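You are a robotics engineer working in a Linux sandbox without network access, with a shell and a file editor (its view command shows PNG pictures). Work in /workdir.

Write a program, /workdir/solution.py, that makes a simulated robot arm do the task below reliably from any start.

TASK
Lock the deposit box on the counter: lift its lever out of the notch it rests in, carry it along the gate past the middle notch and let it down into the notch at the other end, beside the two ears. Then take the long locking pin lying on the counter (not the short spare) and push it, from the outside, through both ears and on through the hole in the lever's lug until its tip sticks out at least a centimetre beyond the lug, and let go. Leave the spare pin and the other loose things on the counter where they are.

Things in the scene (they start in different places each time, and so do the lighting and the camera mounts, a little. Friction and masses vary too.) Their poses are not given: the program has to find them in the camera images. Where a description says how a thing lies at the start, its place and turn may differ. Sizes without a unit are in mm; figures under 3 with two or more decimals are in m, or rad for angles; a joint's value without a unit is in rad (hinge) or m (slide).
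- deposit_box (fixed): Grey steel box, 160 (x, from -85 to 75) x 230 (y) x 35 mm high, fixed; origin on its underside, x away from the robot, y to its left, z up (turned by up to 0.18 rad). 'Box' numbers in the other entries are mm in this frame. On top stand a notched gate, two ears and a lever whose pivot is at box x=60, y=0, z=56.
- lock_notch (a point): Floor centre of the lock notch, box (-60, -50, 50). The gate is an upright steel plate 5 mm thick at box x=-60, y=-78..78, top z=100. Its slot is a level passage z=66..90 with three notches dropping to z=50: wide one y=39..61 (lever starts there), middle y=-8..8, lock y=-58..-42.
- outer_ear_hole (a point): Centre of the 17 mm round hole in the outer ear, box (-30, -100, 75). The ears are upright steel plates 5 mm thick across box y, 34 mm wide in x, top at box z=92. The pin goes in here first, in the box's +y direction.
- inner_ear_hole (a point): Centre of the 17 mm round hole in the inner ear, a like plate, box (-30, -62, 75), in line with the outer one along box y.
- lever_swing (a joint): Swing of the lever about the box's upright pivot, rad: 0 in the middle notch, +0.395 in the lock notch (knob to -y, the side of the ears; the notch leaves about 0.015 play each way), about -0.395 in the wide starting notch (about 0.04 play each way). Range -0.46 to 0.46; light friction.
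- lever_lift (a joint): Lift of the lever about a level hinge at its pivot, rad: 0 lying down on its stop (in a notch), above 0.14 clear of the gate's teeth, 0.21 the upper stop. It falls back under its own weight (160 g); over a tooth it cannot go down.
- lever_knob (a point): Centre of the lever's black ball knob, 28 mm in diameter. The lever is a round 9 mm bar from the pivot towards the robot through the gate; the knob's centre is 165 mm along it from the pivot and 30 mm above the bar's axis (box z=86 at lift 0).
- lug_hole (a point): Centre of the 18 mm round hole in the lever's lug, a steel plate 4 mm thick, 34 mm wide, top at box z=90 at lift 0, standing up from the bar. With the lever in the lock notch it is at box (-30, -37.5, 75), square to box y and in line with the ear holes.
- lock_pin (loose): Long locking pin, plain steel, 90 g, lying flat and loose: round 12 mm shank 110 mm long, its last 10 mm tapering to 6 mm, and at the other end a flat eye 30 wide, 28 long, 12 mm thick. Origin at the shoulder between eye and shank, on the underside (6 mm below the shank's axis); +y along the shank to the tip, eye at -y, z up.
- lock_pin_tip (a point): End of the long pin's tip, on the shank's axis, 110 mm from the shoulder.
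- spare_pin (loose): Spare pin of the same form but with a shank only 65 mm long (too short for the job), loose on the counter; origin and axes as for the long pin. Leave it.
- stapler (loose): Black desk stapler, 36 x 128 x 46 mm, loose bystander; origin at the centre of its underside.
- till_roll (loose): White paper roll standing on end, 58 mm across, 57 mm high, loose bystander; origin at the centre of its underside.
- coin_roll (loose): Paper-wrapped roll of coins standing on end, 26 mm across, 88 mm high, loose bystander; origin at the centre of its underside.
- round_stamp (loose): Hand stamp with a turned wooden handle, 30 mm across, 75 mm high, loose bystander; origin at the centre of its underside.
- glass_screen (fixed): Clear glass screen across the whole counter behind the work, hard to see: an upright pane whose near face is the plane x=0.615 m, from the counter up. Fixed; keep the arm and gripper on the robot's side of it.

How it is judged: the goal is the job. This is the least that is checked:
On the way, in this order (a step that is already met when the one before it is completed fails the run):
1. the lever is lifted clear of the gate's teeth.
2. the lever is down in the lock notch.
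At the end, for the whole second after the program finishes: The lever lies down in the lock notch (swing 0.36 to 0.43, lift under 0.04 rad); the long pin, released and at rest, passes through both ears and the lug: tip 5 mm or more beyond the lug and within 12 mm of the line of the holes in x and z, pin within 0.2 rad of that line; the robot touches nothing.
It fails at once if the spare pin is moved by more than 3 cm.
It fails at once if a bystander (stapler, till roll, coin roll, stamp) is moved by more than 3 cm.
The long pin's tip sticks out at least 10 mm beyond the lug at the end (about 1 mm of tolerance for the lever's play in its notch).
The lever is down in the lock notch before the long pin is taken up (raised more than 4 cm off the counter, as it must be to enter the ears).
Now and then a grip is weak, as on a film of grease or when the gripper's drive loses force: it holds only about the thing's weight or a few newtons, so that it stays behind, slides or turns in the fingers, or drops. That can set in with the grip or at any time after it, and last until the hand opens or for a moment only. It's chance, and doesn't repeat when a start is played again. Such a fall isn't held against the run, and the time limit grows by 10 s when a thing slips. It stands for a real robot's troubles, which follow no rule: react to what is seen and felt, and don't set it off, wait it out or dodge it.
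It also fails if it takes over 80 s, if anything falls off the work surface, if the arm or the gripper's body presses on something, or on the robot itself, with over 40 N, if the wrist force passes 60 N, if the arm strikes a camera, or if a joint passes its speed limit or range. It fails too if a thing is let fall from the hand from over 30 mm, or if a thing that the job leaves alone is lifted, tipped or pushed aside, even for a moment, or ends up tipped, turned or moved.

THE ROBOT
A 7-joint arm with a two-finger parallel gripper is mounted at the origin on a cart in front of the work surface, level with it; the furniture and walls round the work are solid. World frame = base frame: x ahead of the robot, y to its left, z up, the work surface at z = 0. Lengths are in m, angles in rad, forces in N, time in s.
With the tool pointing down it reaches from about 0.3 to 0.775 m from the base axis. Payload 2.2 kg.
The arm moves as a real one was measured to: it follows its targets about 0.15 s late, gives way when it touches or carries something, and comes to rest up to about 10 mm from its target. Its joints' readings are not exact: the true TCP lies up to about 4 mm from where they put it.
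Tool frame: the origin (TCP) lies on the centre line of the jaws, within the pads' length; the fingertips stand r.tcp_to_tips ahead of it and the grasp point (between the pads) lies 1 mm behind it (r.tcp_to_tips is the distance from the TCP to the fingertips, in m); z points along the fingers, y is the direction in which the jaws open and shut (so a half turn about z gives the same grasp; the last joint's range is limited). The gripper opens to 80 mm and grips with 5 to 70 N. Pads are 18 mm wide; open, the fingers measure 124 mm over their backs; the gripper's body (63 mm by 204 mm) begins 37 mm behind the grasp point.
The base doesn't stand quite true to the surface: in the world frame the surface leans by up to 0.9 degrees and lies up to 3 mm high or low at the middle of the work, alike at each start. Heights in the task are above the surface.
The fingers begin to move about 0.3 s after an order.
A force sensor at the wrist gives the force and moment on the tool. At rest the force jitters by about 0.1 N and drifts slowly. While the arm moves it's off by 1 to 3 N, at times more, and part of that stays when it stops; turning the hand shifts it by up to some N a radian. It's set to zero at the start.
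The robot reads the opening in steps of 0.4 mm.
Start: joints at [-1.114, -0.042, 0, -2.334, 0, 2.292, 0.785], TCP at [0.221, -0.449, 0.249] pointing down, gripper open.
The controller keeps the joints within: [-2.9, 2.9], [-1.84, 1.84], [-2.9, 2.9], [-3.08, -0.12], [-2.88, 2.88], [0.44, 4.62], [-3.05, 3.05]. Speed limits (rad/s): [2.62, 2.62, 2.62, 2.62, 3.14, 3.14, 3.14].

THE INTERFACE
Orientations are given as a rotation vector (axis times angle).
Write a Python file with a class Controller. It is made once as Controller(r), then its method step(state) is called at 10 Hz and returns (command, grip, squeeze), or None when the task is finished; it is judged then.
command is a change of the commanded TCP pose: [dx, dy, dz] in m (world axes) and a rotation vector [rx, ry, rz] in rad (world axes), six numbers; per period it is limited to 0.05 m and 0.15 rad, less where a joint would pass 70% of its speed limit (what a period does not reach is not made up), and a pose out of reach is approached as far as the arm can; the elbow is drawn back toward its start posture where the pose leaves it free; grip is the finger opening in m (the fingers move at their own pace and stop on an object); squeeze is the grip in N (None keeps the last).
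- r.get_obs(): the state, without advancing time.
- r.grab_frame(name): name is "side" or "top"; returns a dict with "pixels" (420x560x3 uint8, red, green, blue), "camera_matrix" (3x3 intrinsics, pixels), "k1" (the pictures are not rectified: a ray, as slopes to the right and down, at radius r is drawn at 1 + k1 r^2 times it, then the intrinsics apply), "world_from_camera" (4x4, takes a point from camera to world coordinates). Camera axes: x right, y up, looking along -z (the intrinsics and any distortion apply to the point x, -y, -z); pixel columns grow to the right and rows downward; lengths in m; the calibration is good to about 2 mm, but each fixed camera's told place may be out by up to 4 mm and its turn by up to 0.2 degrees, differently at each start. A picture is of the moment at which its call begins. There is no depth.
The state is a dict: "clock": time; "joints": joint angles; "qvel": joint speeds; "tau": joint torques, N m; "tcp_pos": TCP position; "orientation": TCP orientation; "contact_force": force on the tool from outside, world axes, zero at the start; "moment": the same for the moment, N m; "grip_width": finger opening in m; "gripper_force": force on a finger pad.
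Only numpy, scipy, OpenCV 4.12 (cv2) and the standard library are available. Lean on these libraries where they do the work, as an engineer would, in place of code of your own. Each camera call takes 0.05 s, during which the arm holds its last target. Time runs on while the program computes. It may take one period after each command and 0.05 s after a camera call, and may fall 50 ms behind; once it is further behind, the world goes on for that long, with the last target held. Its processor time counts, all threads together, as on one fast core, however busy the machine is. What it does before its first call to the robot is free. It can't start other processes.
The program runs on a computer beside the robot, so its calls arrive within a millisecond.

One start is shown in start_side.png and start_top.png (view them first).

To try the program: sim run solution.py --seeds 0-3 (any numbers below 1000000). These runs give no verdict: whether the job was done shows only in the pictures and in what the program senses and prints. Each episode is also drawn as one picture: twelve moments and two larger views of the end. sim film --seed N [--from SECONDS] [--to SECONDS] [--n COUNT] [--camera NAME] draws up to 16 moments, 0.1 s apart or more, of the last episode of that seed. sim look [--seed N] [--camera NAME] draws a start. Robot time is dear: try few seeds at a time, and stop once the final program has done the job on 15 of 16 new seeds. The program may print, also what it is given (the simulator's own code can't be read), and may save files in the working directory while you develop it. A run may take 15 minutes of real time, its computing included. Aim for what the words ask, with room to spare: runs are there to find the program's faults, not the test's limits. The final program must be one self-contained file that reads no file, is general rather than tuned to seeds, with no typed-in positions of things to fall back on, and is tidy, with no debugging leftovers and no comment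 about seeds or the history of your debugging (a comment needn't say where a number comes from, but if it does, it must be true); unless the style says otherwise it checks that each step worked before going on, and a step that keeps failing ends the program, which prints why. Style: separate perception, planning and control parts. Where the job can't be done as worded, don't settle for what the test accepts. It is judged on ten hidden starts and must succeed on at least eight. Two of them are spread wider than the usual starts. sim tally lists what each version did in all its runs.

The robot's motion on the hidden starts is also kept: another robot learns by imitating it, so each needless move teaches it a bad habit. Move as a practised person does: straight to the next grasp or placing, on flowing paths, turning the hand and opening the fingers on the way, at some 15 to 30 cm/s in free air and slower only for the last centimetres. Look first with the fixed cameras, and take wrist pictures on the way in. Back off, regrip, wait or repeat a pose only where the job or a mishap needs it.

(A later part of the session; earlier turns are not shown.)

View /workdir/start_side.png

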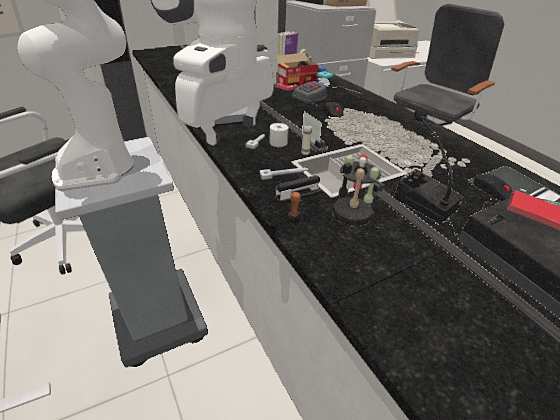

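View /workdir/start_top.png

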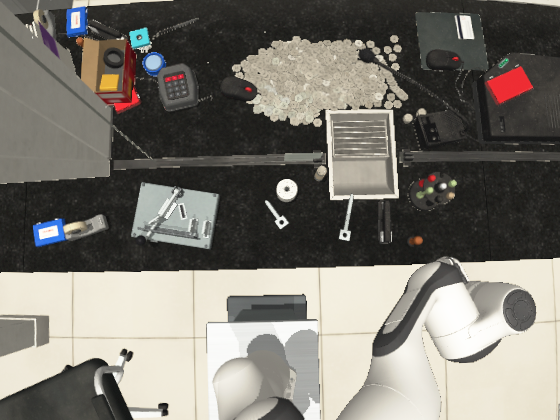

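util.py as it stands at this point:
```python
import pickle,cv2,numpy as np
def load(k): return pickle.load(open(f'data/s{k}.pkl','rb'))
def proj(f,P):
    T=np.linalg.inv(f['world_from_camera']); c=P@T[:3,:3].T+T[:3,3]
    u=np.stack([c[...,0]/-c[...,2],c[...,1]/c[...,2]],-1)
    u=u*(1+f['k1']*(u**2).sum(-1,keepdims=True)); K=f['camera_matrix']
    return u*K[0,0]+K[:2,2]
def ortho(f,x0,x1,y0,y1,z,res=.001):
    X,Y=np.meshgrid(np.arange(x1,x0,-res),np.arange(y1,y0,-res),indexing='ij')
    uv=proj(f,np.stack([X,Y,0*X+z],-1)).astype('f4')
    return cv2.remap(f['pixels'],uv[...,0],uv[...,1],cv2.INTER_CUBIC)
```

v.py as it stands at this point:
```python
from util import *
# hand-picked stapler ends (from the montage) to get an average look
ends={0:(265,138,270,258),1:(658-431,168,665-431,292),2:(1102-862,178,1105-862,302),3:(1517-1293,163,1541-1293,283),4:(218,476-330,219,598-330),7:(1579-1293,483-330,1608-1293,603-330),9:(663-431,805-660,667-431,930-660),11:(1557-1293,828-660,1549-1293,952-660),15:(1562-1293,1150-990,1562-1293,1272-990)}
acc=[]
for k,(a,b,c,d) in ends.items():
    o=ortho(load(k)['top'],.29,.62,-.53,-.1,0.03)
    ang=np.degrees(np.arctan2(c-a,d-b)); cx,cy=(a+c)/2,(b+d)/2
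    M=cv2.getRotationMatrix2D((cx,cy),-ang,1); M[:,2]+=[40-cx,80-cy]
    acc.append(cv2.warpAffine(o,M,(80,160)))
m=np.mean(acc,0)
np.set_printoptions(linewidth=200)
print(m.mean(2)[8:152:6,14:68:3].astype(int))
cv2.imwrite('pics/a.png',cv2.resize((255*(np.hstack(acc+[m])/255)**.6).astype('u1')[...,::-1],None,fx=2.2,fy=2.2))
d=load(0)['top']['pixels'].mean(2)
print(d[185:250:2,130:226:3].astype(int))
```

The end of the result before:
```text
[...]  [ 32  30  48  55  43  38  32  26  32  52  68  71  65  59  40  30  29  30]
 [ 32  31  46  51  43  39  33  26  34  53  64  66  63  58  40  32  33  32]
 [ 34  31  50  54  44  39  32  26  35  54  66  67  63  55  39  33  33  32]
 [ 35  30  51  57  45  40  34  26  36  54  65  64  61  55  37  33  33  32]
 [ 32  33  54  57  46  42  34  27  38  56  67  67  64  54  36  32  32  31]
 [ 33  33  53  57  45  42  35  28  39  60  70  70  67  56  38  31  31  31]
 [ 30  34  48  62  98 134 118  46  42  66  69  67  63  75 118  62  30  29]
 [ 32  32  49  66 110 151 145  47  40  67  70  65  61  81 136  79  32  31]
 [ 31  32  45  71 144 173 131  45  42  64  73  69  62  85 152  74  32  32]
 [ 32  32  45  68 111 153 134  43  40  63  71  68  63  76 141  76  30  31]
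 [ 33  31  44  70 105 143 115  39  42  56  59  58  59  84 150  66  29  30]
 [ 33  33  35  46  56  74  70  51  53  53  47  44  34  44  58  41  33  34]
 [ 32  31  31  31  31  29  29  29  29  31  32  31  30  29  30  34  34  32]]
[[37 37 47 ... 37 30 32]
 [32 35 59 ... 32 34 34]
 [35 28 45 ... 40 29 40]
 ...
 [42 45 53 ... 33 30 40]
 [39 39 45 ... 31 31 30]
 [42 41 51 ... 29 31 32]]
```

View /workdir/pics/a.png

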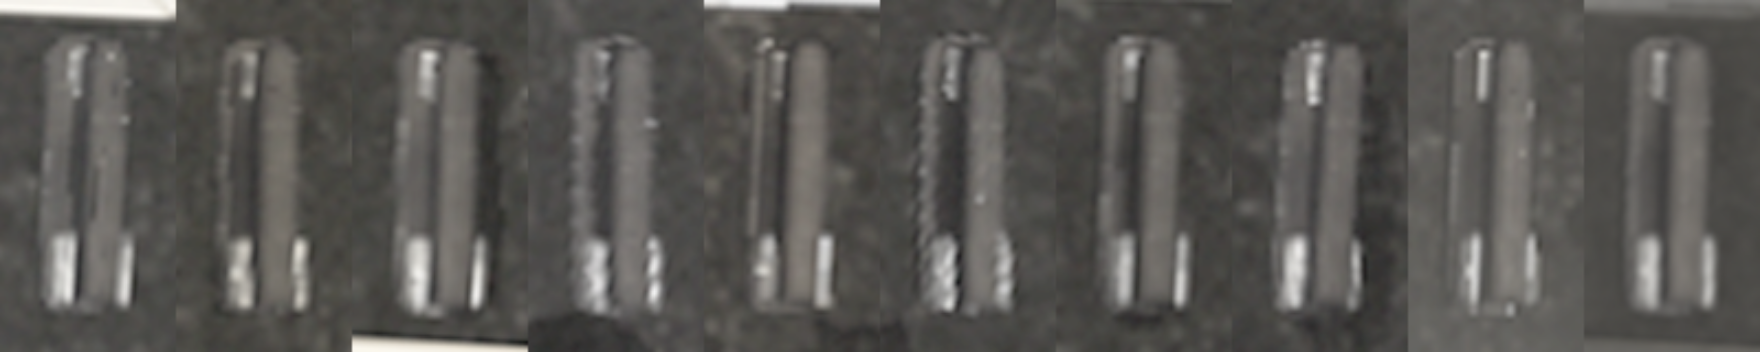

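```bash
cd /workdir; cat > p0_head.py <<'E'
"""Lock the deposit box: throw its lever into the lock notch, then pin it.

Perception  finds the box, the pins and the bystanders in the camera pictures.
Planning    picks grasps that keep the hand clear and shapes the paths.
Control     follows the paths, feels for contact and checks each step.

Lengths are in metres and angles in radians.
"""
from dataclasses import dataclass, replace

import cv2
import numpy as np
from scipy import ndimage
from scipy.interpolate import BSpline
from scipy.optimize import least_squares
from scipy.spatial.transform import Rotation

# Box frame.
BOX_X, BOX_HALF_Y, BOX_TOP = (-0.085, 0.075), 0.115, 0.035
GATE_X, GATE_HALF_Y, GATE_TOP = -0.060, 0.078, 0.100
PIVOT = np.array([0.060, 0.0, 0.056])
KNOB_REACH, KNOB_RISE, KNOB_SIZE = 0.165, 0.030, 0.028
SWING_START, SWING_LOCK = -0.395, 0.395
HOLE_X, HOLE_Z = -0.030, 0.075
EAR_FACE_Y, LUG_BACK_Y = -0.1025, -0.0355

# Pin frame: origin at the shoulder, first axis along the shank.
PIN_LENGTH, SPARE_LENGTH, PIN_RADIUS = 0.110, 0.065, 0.006
EYE_LENGTH, EYE_WIDTH = 0.028, 0.030

GLASS_X = 0.615
UP = np.array([0.0, 0.0, 1.0])


class Failure(Exception):
    """A step that cannot be done; the message says why."""


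def heading(yaw):
    return np.array([np.cos(yaw), np.sin(yaw), 0.0])


def wrap(angle):
    return (angle + np.pi) % (2 * np.pi) - np.pi


@dataclass
class Place:
    """A level frame: its origin in the world and its turn about the vertical."""
    origin: np.ndarray
    yaw: float

    @property
    def axes(self):
        return np.array([heading(self.yaw), heading(self.yaw + np.pi / 2), UP])

    def to_world(self, points):
        return np.asarray(points) @ self.axes + self.origin

    def to_local(self, points):
        return (np.asarray(points) - self.origin) @ self.axes.T


@dataclass
class Block:
    """An upright obstacle: a rectangle grown by a radius, with a height."""
    place: Place
    half: tuple
    radius: float
    height: float

    def distance(self, points):
        """Distance of each point from the block; negative inside."""
        local = self.place.to_local(points)
        side = np.abs(local[..., :2]) - self.half
        side = np.linalg.norm(np.maximum(side, 0), axis=-1) + np.minimum(side.max(-1), 0) - self.radius
        above = local[..., 2] - self.height
        return np.hypot(np.maximum(side, 0), np.maximum(above, 0)) + np.minimum(np.maximum(side, above), 0)


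def counter_height(x, y):
    return 0.0 * x + 0.0 * y


def on_counter(x, y, height=0.0):
    return np.stack(np.broadcast_arrays(x, y, counter_height(x, y) + height), axis=-1)

E
cat > p1_perc.py <<'E'

# --------------------------------------------------------------------------
# Perception
# --------------------------------------------------------------------------

MAP_STEP = 0.002
MAP_X = np.arange(0.27, 0.66, MAP_STEP)
MAP_Y = np.arange(-0.60, 0.56, MAP_STEP)


class View:
    """One camera picture with its calibration."""

    def __init__(self, frame):
        self.rgb = frame["pixels"].astype(np.float32)
        self.grey = cv2.cvtColor(self.rgb, cv2.COLOR_RGB2GRAY)
        self.matrix, self.k1 = np.asarray(frame["camera_matrix"]), frame["k1"]
        self.pose = np.asarray(frame["world_from_camera"])

    def project(self, points):
        local = (points - self.pose[:3, 3]) @ self.pose[:3, :3]
        slope = local[..., :2] / local[..., 2:] * (-1, 1)
        slope = slope * (1 + self.k1 * (slope ** 2).sum(-1, keepdims=True))
        return slope * np.diag(self.matrix)[:2] + self.matrix[:2, 2]

    def sample(self, points):
        """Brightness at which the world points are drawn."""
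        pixel = np.moveaxis(self.project(points), -1, 0)
        return ndimage.map_coordinates(self.grey, pixel[::-1], order=1, mode="nearest")

    def plan(self, height, colour=False):
        """The picture redrawn on the map grid, true for things at this height."""
        pixel = self.project(on_counter(MAP_X[:, None], MAP_Y[None], height)).astype(np.float32)
        return cv2.remap(self.rgb if colour else self.grey, pixel, None, cv2.INTER_LINEAR,
                         borderMode=cv2.BORDER_REPLICATE)

    def counter_level(self):
        return float(np.median(self.plan(0.0)))


def map_point(row, col):
    return on_counter(MAP_X[0] + row * MAP_STEP, MAP_Y[0] + col * MAP_STEP)


def stencil(draw, reach, yaw=0.0):
    """A template on the map grid from draw(along, across), turned by yaw."""
    size = 2 * int(reach / MAP_STEP) + 1
    fine = (np.arange(3 * size) - (3 * size - 1) / 2) * MAP_STEP / 3
    x, y = np.meshgrid(fine, fine, indexing="ij")
    image = draw(x * np.cos(yaw) + y * np.sin(yaw), y * np.cos(yaw) - x * np.sin(yaw))
    return cv2.resize(image.astype(np.float32), (size, size), interpolation=cv2.INTER_AREA)


def correlate(image, template):
    """Normalised correlation with the template centred on each map cell."""
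    pad = template.shape[0] // 2
    padded = cv2.copyMakeBorder(image, pad, pad, pad, pad, cv2.BORDER_REPLICATE)
    return cv2.matchTemplate(padded, template, cv2.TM_CCOEFF_NORMED)


def peaks(score, count, floor):
    """Cells of the highest local maxima of a map."""
    cells = np.argwhere((score == ndimage.maximum_filter(score, 9)) & (score > floor))
    return sorted(map(tuple, cells), key=lambda cell: -score[cell])[:count]


def outline(*edges, spacing=0.002):
    """Points and outward normals along edges given as (start, end, normal)."""
    points, normals = [], []
    for start, end, normal in edges:
        count = int(np.linalg.norm(np.subtract(end, start)) / spacing) + 1
        points.append(np.linspace(start, end, count))
        normals.append(np.tile(normal, (count, 1)))
    return np.vstack(points), np.vstack(normals).astype(float)


def edge_offsets(view, points, normals, reach):
    """Where, along each normal, the picture falls from bright to dark, and by how much."""
    steps = np.arange(-reach, reach + 1e-6, 0.0005)
    profile = view.sample(points[:, None] + steps[:, None] * normals[:, None])
    fall = np.maximum(-ndimage.gaussian_filter1d(profile, 2, axis=1, order=1, mode="nearest"), 0)
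    near = np.abs(steps - steps[fall.argmax(1)][:, None]) < 0.0031
    fall = fall * near
    return (fall ** 2) @ steps / ((fall ** 2).sum(1) + 1e-9), fall.sum(1)


def fit_outline(view, place, model, reach=0.006):
    """Refine the place of a bright thing; also gives the share of its outline that was seen."""
    points, normals = model
    for _ in range(3):
        offset, contrast = edge_offsets(view, place.to_world(points), normals @ place.axes, reach)
        weight = np.clip((contrast - 15) / 35, 0, 1)
        turn = points[:, 0] * normals[:, 1] - points[:, 1] * normals[:, 0]
        # The last unknown is how far blur makes the thing look swollen.
        design = np.column_stack([normals[:, :2], turn, np.ones(len(turn))])
        step = least_squares(lambda v: np.r_[weight * (design @ v - offset), 0.05 * v], np.zeros(4),
                             loss="soft_l1", f_scale=0.0007).x
        place = Place(place.to_world([step[0], step[1], 0.0]), place.yaw + step[2])
    seen = (weight > 0.5) & (np.abs(design @ step - offset) < 0.002)
    return place, seen.mean()


def find_box(view):
    """The box's frame, from the rim of its lid."""
    plan, (near, far), side = view.plan(BOX_TOP), BOX_X, BOX_HALF_Y
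    bright = np.clip((plan - view.counter_level() - 30) / 40, 0, 1)
    best = (0.0, None)
    for yaw in np.arange(-0.36, 0.37, 0.06):
        lid = stencil(lambda x, y: (x > near) & (x < far) & (np.abs(y) < side), 0.15, yaw)
        score = correlate(bright, lid)
        if score.max() > best[0]:
            best = score.max(), Place(map_point(*np.unravel_index(score.argmax(), score.shape)), yaw)
    if best[0] < 0.5:
        raise Failure("the deposit box is not to be seen")
    inset = 0.008
    rim = outline(*[((x, inset - side, BOX_TOP), (x, side - inset, BOX_TOP), (np.sign(x), 0, 0)) for x in BOX_X],
                  *[((near + inset, y, BOX_TOP), (far - inset, y, BOX_TOP), (0, np.sign(y), 0)) for y in (-side, side)])
    box, seen = fit_outline(view, best[1], rim, reach=0.008)
    if seen < 0.4:
        raise Failure("the rim of the deposit box is not to be seen")
    return box


def pin_outline(length):
    radius, half, top = PIN_RADIUS, EYE_WIDTH / 2, 1.5 * PIN_RADIUS
    edges = [((-EYE_LENGTH, -0.011, top), (-EYE_LENGTH, 0.011, top), (-1, 0, 0))]
    for sign in (-1, 1):
        edges += [((0.006, sign * radius, radius), (length - 0.012, sign * radius, radius), (0, sign, 0)),
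                  ((0.004 - EYE_LENGTH, sign * half, top), (-0.004, sign * half, top), (0, sign, 0)),
                  ((0.0, sign * 0.010, top), (0.0, sign * 0.013, top), (1, 0, 0))]
    return outline(*edges, spacing=0.0015)


def shank_contrast(view, place, stations):
    """How much brighter than both its flanks a shank would be at each station."""
    points = np.array([[(s, side, PIN_RADIUS) for side in (0.0, -0.011, 0.011)] for s in stations])
    level = view.sample(place.to_world(points))
    return level[:, 0] - level[:, 1:].max(1)


def find_pins(view, base=0.0):
    """Every pin lying at height base, as (frame, length of shank seen), longest first."""
    def eye(x, y):
        radius = np.hypot(x, y)
        return (radius > 0.0065) & (radius < 0.0165)

    plan, found = view.plan(base + 2 * PIN_RADIUS), []
    for cell in peaks(correlate(np.log(plan + 20), stencil(eye, 0.024)), 8, 0.5):
        centre = map_point(*cell) + base * UP
        guesses = [Place(centre + heading(yaw) * EYE_LENGTH / 2, yaw) for yaw in np.arange(-np.pi, np.pi, 0.05)]
        strength = [np.minimum(shank_contrast(view, g, np.arange(0.008, 0.056, 0.004)), 200).mean() for g in guesses]
        if max(strength) < 30:
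            continue
        pin, seen = fit_outline(view, guesses[np.argmax(strength)], pin_outline(SPARE_LENGTH), reach=0.005)
        if seen < 0.6:
            continue
        stations = np.arange(0.069, PIN_LENGTH - 0.002, 0.002)
        beyond = np.mean(shank_contrast(view, pin, stations) > 20)
        length = SPARE_LENGTH + beyond * (PIN_LENGTH - SPARE_LENGTH)
        if beyond > 0.5:
            pin, _ = fit_outline(view, pin, pin_outline(PIN_LENGTH), reach=0.005)
        found.append((pin, length))
    return sorted(found, key=lambda item: -item[1])


def find_disc(image, diameter, taken):
    """Place of the best bright disc in a plan, away from the blocks already known."""
    score = correlate(image, stencil(lambda x, y: np.hypot(x, y) < diameter / 2, diameter / 2 + 0.008))
    smooth = cv2.blur(image, (int(0.6 * diameter / MAP_STEP),) * 2)
    for cell in peaks(score * smooth, 12, 0.3):
        point = map_point(*cell)
        if point[0] < GLASS_X and all(block.distance(point) > 0.004 for block in taken):
            return Place(point, 0.0)
    return None


def find_stapler(view, level, taken):
    """Place of the stapler: a dull bar with a bright plate on each side of its hinge."""
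    def draw(x, y):
        plates = (np.abs(x + 0.043) < 0.015) & (np.abs(np.abs(y) - 0.013) < 0.004)
        return 0.35 * ((np.abs(x) < 0.063) & (np.abs(y) < 0.018)) + 0.65 * plates

    plan = view.plan(0.025)
    # Broad bright things and the known ones are painted out as bare counter.
    broad = cv2.morphologyEx((plan > level + 70).astype(np.uint8), cv2.MORPH_OPEN, np.ones((8, 8), np.uint8))
    hide = cv2.dilate(broad, np.ones((7, 7), np.uint8)) > 0
    grid = on_counter(MAP_X[:, None], MAP_Y[None])
    for block in taken:
        hide |= block.distance(grid) < 0.008
    image = np.where(hide, 0, np.clip(plan - level, -5, 90)).astype(np.float32)
    best = (0.45, None)
    for yaw in np.arange(-np.pi, np.pi, np.pi / 18):
        score = correlate(image, stencil(draw, 0.068, yaw))[MAP_X < GLASS_X - 0.02]
        if score.max() > best[0]:
            best = score.max(), Place(map_point(*np.unravel_index(score.argmax(), score.shape)), yaw)
    find_stapler.score = best[0]
    return best[1]


def box_blocks(box):
    def part(x, y, half, height):
        return Block(Place(box.to_world([x, y, 0.0]), box.yaw), half, 0.0, height)
    return [part(np.mean(BOX_X), 0.0, (np.ptp(BOX_X) / 2, BOX_HALF_Y), BOX_TOP),
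            part(GATE_X, 0.0, (0.003, GATE_HALF_Y), GATE_TOP),
            part(HOLE_X, -0.069, (0.017, 0.034), 0.092),
            part(-0.092, -0.064, (0.014, 0.014), 0.100),
            part(0.020, -0.010, (0.055, 0.025), 0.075)]


def pin_blocks(pin, length):
    def part(centre, half):
        return Block(Place(pin.to_world([centre, 0.0, 0.0]), pin.yaw), half, 0.0, 2 * PIN_RADIUS)
    return [part(-EYE_LENGTH / 2, (EYE_LENGTH / 2, EYE_WIDTH / 2)), part(length / 2, (length / 2, PIN_RADIUS))]


def find_bystanders(view, known):
    """Blocks for the till roll, the stamp, the coin roll and the stapler."""
    level, blocks = view.counter_level(), []

    def whiteness(height):
        return np.clip((view.plan(height) - level - 30) / 80, 0, 1)

    stamp = view.plan(0.065, colour=True)
    redness = np.clip((stamp[..., 0] - stamp[..., 2] - 40) / 50, 0, 1) * (stamp[..., 1] > stamp[..., 2] + 12)
    for image, seen_size, size, height in ((whiteness(0.057), 0.058, 0.058, 0.057),
                                           (redness.astype(np.float32), 0.024, 0.030, 0.075),
                                           (whiteness(0.088), 0.026, 0.026, 0.088)):
        place = find_disc(image, seen_size, known + blocks)
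        if place:
            blocks.append(Block(place, (0.0, 0.0), size / 2, height))
    place = find_stapler(view, level, known + blocks)
    if place:
        blocks.append(Block(place, (0.064, 0.018), 0.0, 0.046))
    return blocks


@dataclass
class Scene:
    box: Place
    pin: Place
    spare: Place
    obstacles: list


def survey(view):
    """Everything the job needs from the first picture from above."""
    box = find_box(view)
    obstacles = box_blocks(box)
    pins = [item for item in find_pins(view) if obstacles[0].distance(item[0].origin) > 0]
    if not pins or (len(pins) == 1 and pins[0][1] < SPARE_LENGTH + 0.015):
        raise Failure("the long pin is not to be seen")
    pin, spare = pins[0][0], pins[1][0] if len(pins) > 1 else None
    if spare:
        obstacles += pin_blocks(spare, SPARE_LENGTH)
    obstacles += find_bystanders(view, obstacles + pin_blocks(pin, PIN_LENGTH))
    survey.pins = pins
    return Scene(box, pin, spare, obstacles)

E
cat > tp.py <<'E'
import sys,time,os,glob
from util import *
exec(open('p0_head.py').read()+open('p1_perc.py').read())
cv2.setNumThreads(1)
ims=[]
for k in range(int(sys.argv[1]),int(sys.argv[2])):
    f=load(k)['top']; t=time.time(); v=View(f); s=survey(v); t=time.time()-t
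    print(k,'%.2fs'%t,'box',s.box.origin[:2].round(4),round(s.box.yaw,3),[(p.origin[:2].round(3).tolist(),round(float(p.yaw),2),round(float(l),3)) for p,l in survey.pins],len(s.obstacles),round(float(find_stapler.score),2))
    im=cv2.resize(f['pixels'][...,::-1],None,fx=2,fy=2,interpolation=cv2.INTER_CUBIC)
    for b in s.obstacles+pin_blocks(s.pin,.11):
        if b.radius: a=np.linspace(0,6.28,20); P=np.c_[b.radius*np.cos(a),b.radius*np.sin(a),0*a+b.height]
        else: P=np.array([[i*b.half[0],j*b.half[1],b.height] for i,j in((1,1),(1,-1),(-1,-1),(-1,1))])
        cv2.polylines(im,[((v.project(b.place.to_world(P))*2+.5)*16).astype(np.int32)],True,(0,0,255),1,cv2.LINE_AA,4)
    ims.append(im[280:560,150:1000])
cv2.imwrite('pics/a.png',np.vstack([np.hstack(ims[i:i+2]) for i in range(0,len(ims)-1,2)]))
E
OMP_NUM_THREADS=1 python3 tp.py 0 16
```

View /workdir/pics/a.png

```text
0 0.46s box [0.4653 0.2422] -0.179 [([0.532, -0.13], 2.41, 0.108), ([0.42, -0.194], 0.35, 0.065)] 11 1.0
1 0.49s box [0.4216 0.2746] 0.161 [([0.499, -0.111], -2.65, 0.11), ([0.368, -0.104], 0.12, 0.065)] 11 1.0
2 0.44s box [0.5078 0.2515] -0.149 [([0.417, -0.241], -0.16, 0.097), ([0.416, -0.122], 0.03, 0.065)] 11 1.0
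3 0.43s box [0.4775 0.2206] 0.03 [([0.453, -0.021], -0.11, 0.11), ([0.409, -0.251], 0.26, 0.065)] 11 1.0
4 0.43s box [0.5137 0.1952] -0.079 [([0.372, -0.231], 0.72, 0.11), ([0.511, -0.109], 0.18, 0.065)] 11 0.82
5 0.43s box [0.472  0.2588] -0.156 [([0.535, 0.053], -2.23, 0.11), ([0.372, -0.231], -0.12, 0.065)] 11 1.0
6 0.44s box [0.4654 0.1877] -0.044 [([0.399, -0.27], 0.13, 0.108), ([0.379, -0.12], -0.25, 0.065)] 11 1.0
7 0.43s box [0.5097 0.209 ] -0.099 [([0.41, -0.255], 0.21, 0.094), ([0.408, -0.16], -0.04, 0.065)] 11 1.0
8 0.44s box [0.473  0.2431] 0.102 [([0.472, -0.056], -1.27, 0.11), ([0.402, -0.284], -0.13, 0.065)] 11 1.0
9 0.42s box [0.4881 0.2288] 0.097 [([0.412, -0.244], -0.34, 0.106), ([0.452, -0.105], -0.65, 0.065)] 11 1.0
10 0.43s box [0.4771 0.1986] -0.13 [([0.494, 0.003], -0.91, 0.11), ([0.414, -0.228], -0.02, 0.065)] 11 1.0
11 0.43s box [0.4889 0.1346] -0.171 [([0.441, -0.139], -2.39, 0.11), ([0.385, -0.279], -0.25, 0.065)] 11 1.0
12 0.42s box [0.4855 0.2345] -0.121 [([0.419, -0.268], 0.27, 0.097), ([0.411, -0.097], -0.41, 0.065)] 11 1.0
13 0.44s box [0.4844 0.2094] -0.09 [([0.438, -0.22], 0.77, 0.11), ([0.371, -0.308], -0.53, 0.065)] 11 1.0
14 0.42s box [0.4301 0.2917] 0.132 [([0.41, -0.229], -0.03, 0.099), ([0.425, -0.053], 0.41, 0.065)] 11 1.0
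15 0.42s box [0.4404 0.2409] -0.165 [([0.399, -0.247], 1.42, 0.11), ([0.409, -0.093], 0.15, 0.065)] 11 1.0
```

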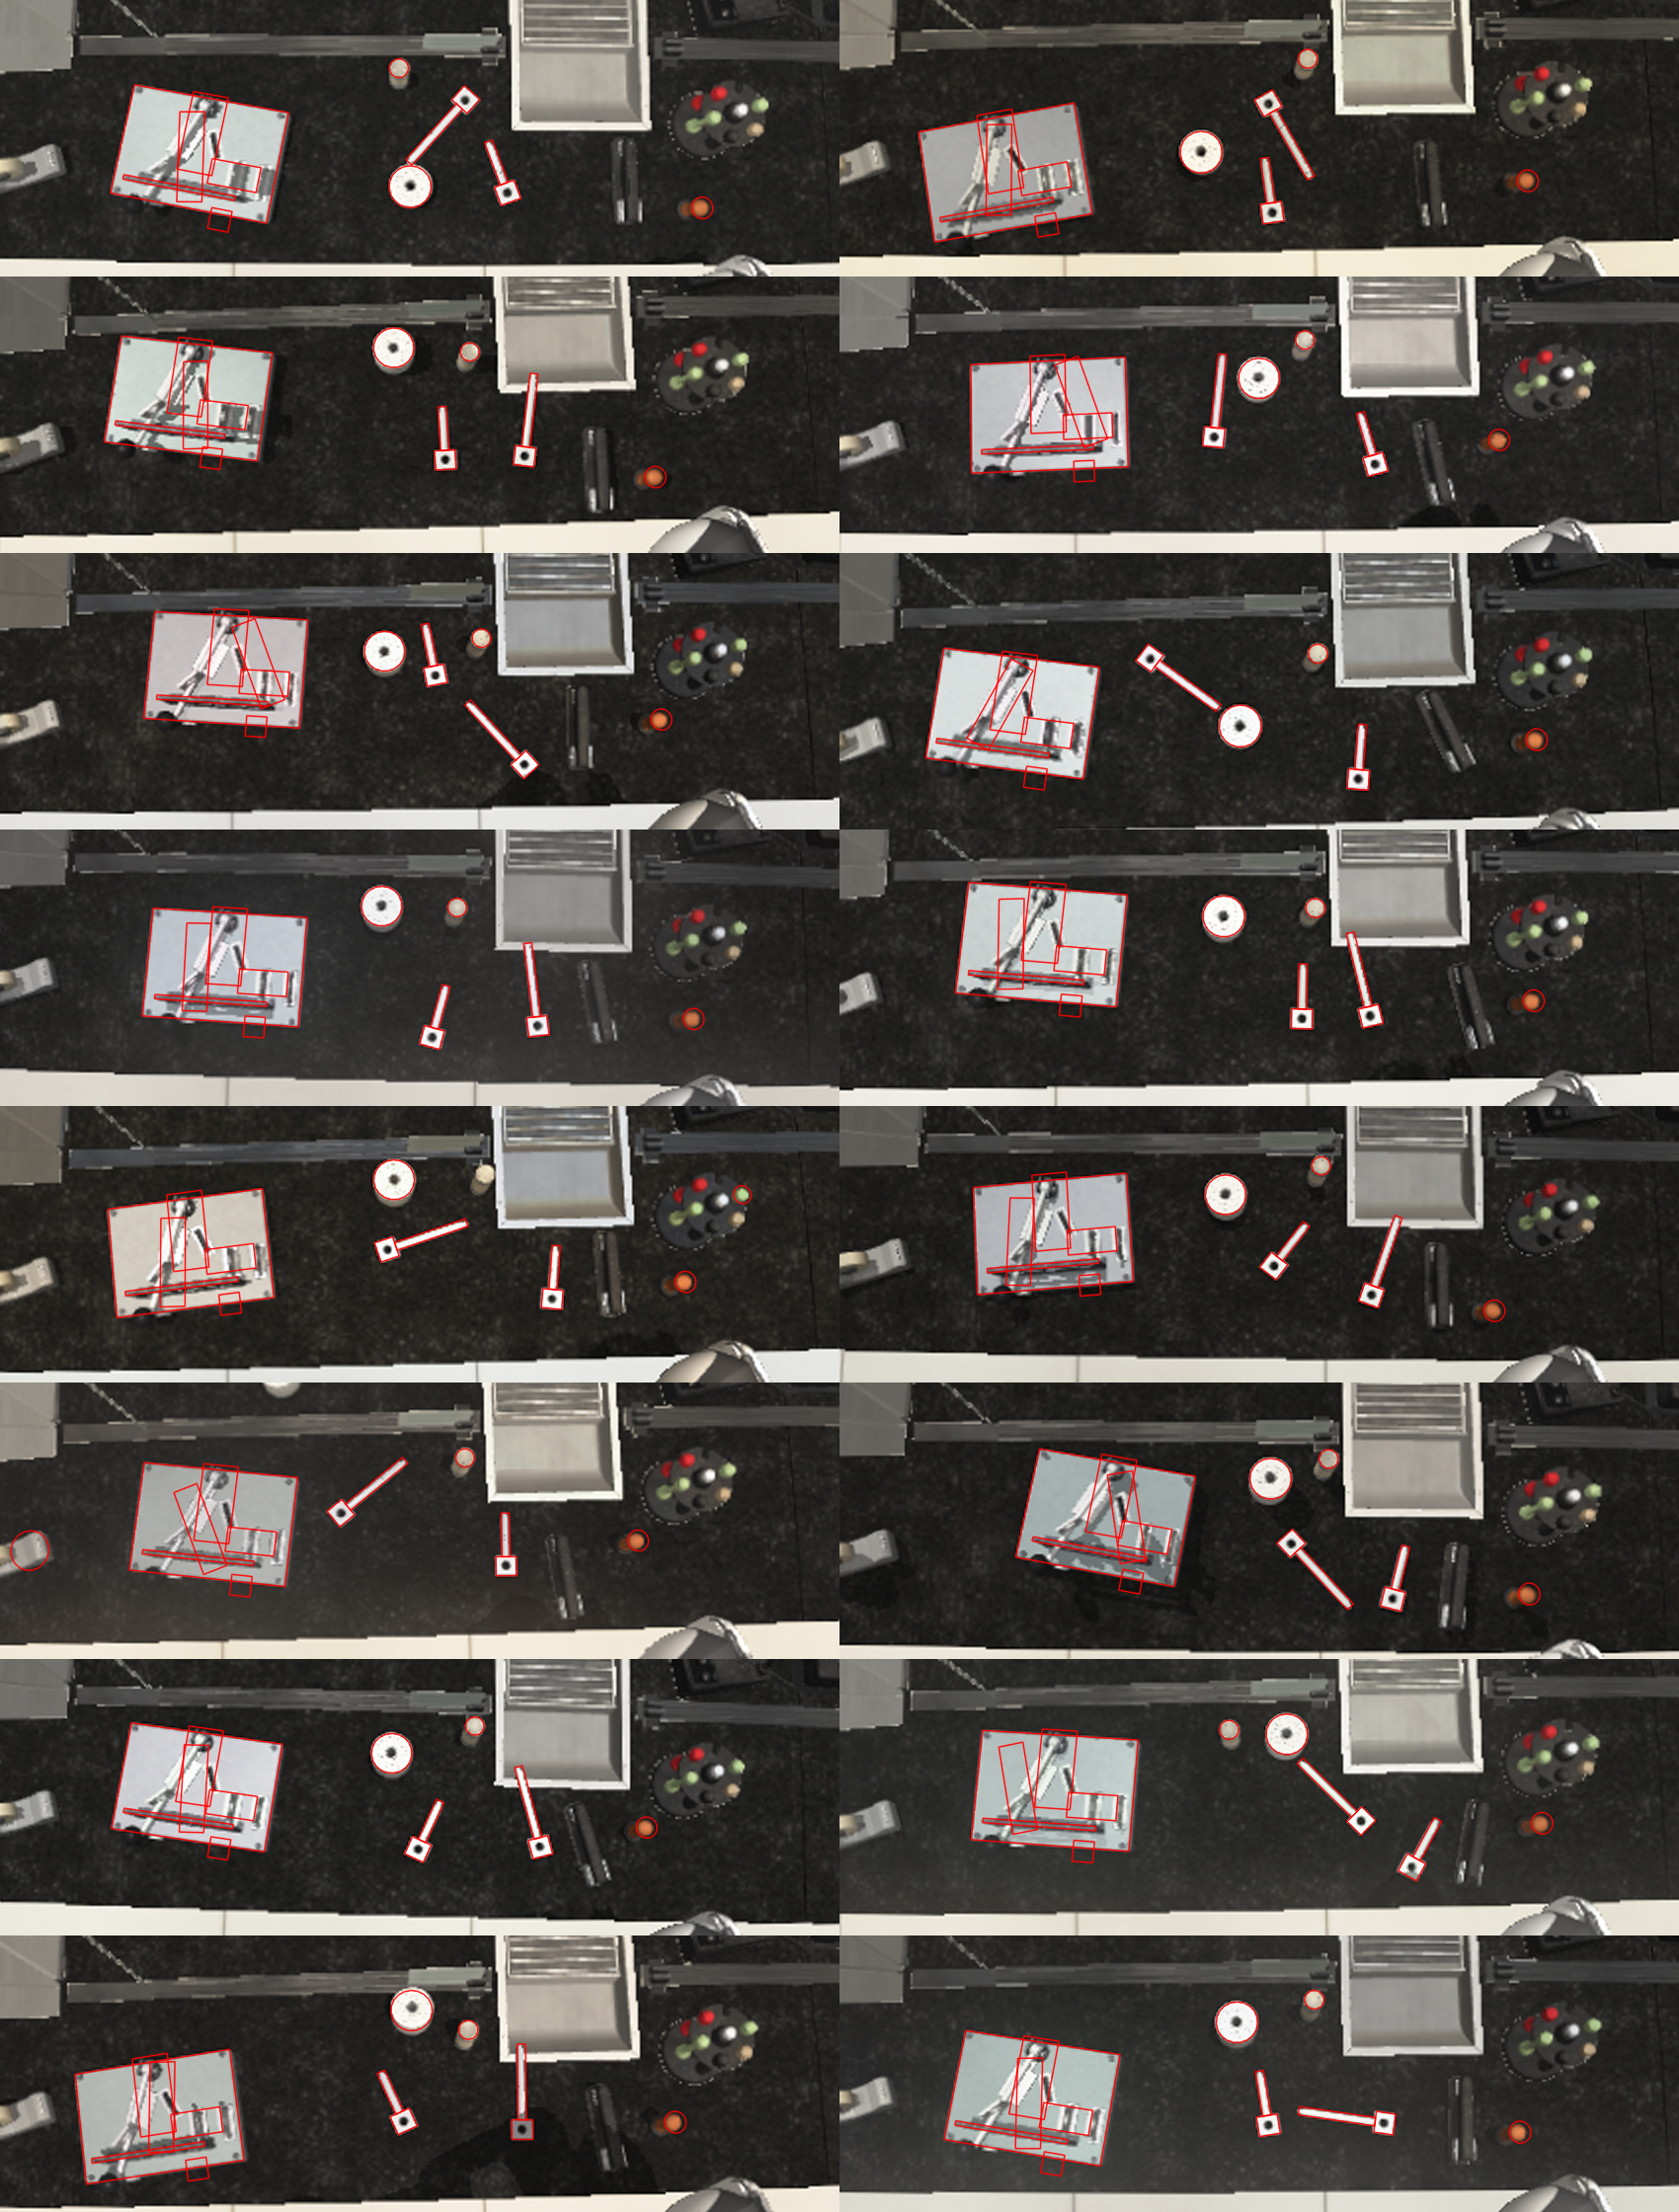

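```bash
cd /workdir; python3 - <<'E'
s=open('p1_perc.py').read()
s=s.replace('''def correlate(image, template):
    """Normalised correlation with the template centred on each map cell."""
    pad = template.shape[0] // 2
    padded = cv2.copyMakeBorder(image, pad, pad, pad, pad, cv2.BORDER_REPLICATE)
    return cv2.matchTemplate(padded, template, cv2.TM_CCOEFF_NORMED)
''','''def correlate(image, template):
    """Normalised correlation with the template centred on each map cell; flat areas score nil."""
    image, template = image.astype(np.float32), template - template.mean()
    variance = cv2.blur(image ** 2, template.shape) - cv2.blur(image, template.shape) ** 2
    match = cv2.filter2D(image, -1, template / (template.std() * template.size))
    return match / np.sqrt(np.maximum(variance, 0) + (0.04 * np.ptp(image)) ** 2 + 1e-6)
''')
a=s.index('def find_disc'); b=s.index('def find_stapler')
s=s[:a]+'''def find_discs(image, diameter, taken):
    """Places of the bright discs in a plan, away from the blocks already known."""
    score = correlate(image, stencil(lambda x, y: np.hypot(x, y) < diameter / 2, diameter / 2 + 0.008))
    filled = cv2.blur(image, (int(0.6 * diameter / MAP_STEP),) * 2)
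    points = [map_point(*cell) for cell in peaks(score * filled, 12, 0.45)]
    return [Place(point, 0.0) for point in points
            if point[0] < GLASS_X and all(block.distance(point) > 0.010 for block in taken)]


'''+s[b:]
s=s.replace('''        place = find_disc(image, seen_size, known + blocks)
        if place:
            blocks.append(Block(place, (0.0, 0.0), size / 2, height))
''','''        blocks += [Block(place, (0.0, 0.0), size / 2, height) for place in find_discs(image, seen_size, known + blocks)]
''').replace('redness.astype(np.float32)','redness')
open('p1_perc.py','w').write(s)
E
OMP_NUM_THREADS=1 python3 tp.py 0 16
cat > exp1.py <<'E'
import numpy as np, pickle, os
from scipy.spatial.transform import Rotation as R
def down(yaw):
    x=np.array([np.cos(yaw),np.sin(yaw),0]); z=np.array([0,0,-1.]); return R.from_matrix(np.c_[x,np.cross(z,x),z])
class Controller:
    def __init__(s,r):
        s.r=r; s.st=r.get_obs(); s.p=s.st['tcp_pos'].copy(); s.R=R.from_rotvec(s.st['orientation']); s.log=[]; s.fr=[]; s.g=s.run(); s.grip=0.0
    def go(s,p,Q,T):
        p0=s.p.copy(); R0=s.R; w=(Q*R0.inv()).as_rotvec(); n=int(T*10)
        for i in range(1,n+1):
            u=i/n; u=u*u*(3-2*u); yield p0+(np.array(p)-p0)*u, R.from_rotvec(w*u)*R0
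    def wait(s,n):
        for i in range(n): yield s.p,s.R
    def touch(s,x,y,z0):
        yield from s.go([x,y,.15],down(0),max(.8,np.linalg.norm(s.p[:2]-[x,y])/.2))
        yield from s.go([x,y,z0+.022],down(0),.9)
        yield from s.wait(5)
        f=s.st['contact_force'][2]
        while s.st['contact_force'][2]-f<6 and s.p[2]>z0-.03: yield s.p-[0,0,.0015],s.R
        yield from s.wait(3)
        print('touch',s.st['tcp_pos'].round(4),s.p.round(4),s.st['contact_force'].round(1))
        yield from s.go([x,y,.15],down(0),.8)
    def run(s):
        for x,y,z in [(.34,-.2,0),(.47,-.22,0),(.34,.05,0),(.55,.06,0),(.34,.42,0),(.54,.44,0)][:6]:
            yield from s.touch(x,y,z)
        for roll in (0,-.3):
            Q=R.from_rotvec([0,roll,0])*down(np.pi/2)
            yield from s.go([.44,.0,.15],Q,2.2 if roll==0 else .6); yield from s.go([.44,0,.085],Q,.6); yield from s.wait(6)
            s.fr.append((s.st,s.r.grab_frame('top'),s.r.grab_frame('side')))
        pickle.dump((s.log,s.fr),open(f'data/e{len([f for f in os.listdir("data") if f[0]=="e"])}.pkl','wb'))
    def step(s,st):
        s.st=st; s.log.append((st,s.p.copy(),s.R.as_rotvec()))
        n=next(s.g,None)
        if n is None: return None
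        p,Q=n; c=np.r_[p-s.p,(Q*s.R.inv()).as_rotvec()]; s.p=np.array(p); s.R=Q
        return c,s.grip,20
E
sim run exp1.py --seeds 6
```

View /workdir/pics/a.png

```text
0 0.62s box [0.4653 0.2422] -0.179 [([0.532, -0.13], 2.41, 0.108), ([0.42, -0.194], 0.35, 0.065)] 23 0.76
1 0.69s box [0.6551 0.5582] 0.06 [([0.499, -0.111], -2.65, 0.11), ([0.368, -0.104], 0.12, 0.065)] 30 0.76
2 0.63s box [0.5078 0.2515] -0.149 [([0.417, -0.241], -0.16, 0.097), ([0.416, -0.122], 0.03, 0.065)] 21 0.75
3 0.62s box [0.4775 0.2206] 0.03 [([0.453, -0.021], -0.11, 0.11), ([0.409, -0.251], 0.26, 0.065)] 20 0.78
4 0.62s box [0.5137 0.1952] -0.079 [([0.372, -0.231], 0.72, 0.11), ([0.511, -0.109], 0.18, 0.065)] 25 0.78
5 0.61s box [0.472  0.2588] -0.156 [([0.535, 0.053], -2.23, 0.11), ([0.372, -0.231], -0.12, 0.065)] 25 0.75
6 0.58s box [0.4654 0.1877] -0.044 [([0.399, -0.27], 0.13, 0.108), ([0.379, -0.12], -0.25, 0.065)] 20 0.71
7 0.55s box [0.5097 0.209 ] -0.099 [([0.41, -0.255], 0.21, 0.094), ([0.408, -0.16], -0.04, 0.065)] 20 0.75
8 0.63s box [0.473  0.2431] 0.102 [([0.472, -0.056], -1.27, 0.11), ([0.402, -0.284], -0.13, 0.065)] 25 0.75
9 0.59s box [0.4881 0.2288] 0.097 [([0.412, -0.244], -0.34, 0.106), ([0.452, -0.105], -0.65, 0.065)] 22 0.73
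10 0.53s box [0.4771 0.1986] -0.13 [([0.494, 0.003], -0.91, 0.11), ([0.414, -0.228], -0.02, 0.065)] 19 0.75
11 0.63s box [0.4889 0.1346] -0.171 [([0.441, -0.139], -2.39, 0.11), ([0.385, -0.279], -0.25, 0.065)] 30 0.75
12 0.57s box [0.4855 0.2345] -0.121 [([0.419, -0.268], 0.27, 0.097), ([0.411, -0.097], -0.41, 0.065)] 23 0.78
13 0.53s box [0.4844 0.2094] -0.09 [([0.438, -0.22], 0.77, 0.11), ([0.524, -0.403], -0.11, 0.079), ([0.371, -0.308], -0.53, 0.065)] 18 0.61
seed 6: stopped at 24.98 s: the arm or the gripper's body pressed on something with over 40 N (arm wrist2 on partition_c8) (24.98 s)
  peaks (forces smoothed over 0.04 s; joint_speed as a share of its limit): {'wrist_N': 49.83, 'joint_speed': 0.48}
  printed:
    touch [ 0.3354 -0.198   0.0101] [ 0.34   -0.2     0.0025] [-7.4  3.2 14.4]
    touch [ 0.4642 -0.2178  0.011 ] [ 0.47  -0.22   0.004] [-6.1  2.4  9.3]
    touch [0.3349 0.0477 0.0118] [0.34  0.05  0.004] [-8.3 -1.6 17.5]
    touch [0.5397 0.0583 0.0468] [0.55  0.06  0.013] [-16.6  -1.1  39.3]
    touch [0.3369 0.412  0.0158] [0.34   0.42   0.0085] [-6.2 -6.6 13.4]
seed 6 drawn, picture: /workdir/pics/film_17_6.png
1 run
Traceback (most recent call last):
  File "/workdir/tp.py", line 7, in <module>
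    f=load(k)['top']; t=time.time(); v=View(f); s=survey(v); t=time.time()-t
                                                  ~~~~~~^^^
  File "<string>", line 331, in survey
  File "<string>", line 208, in find_box
Failure: the rim of the deposit box is not to be seen
```

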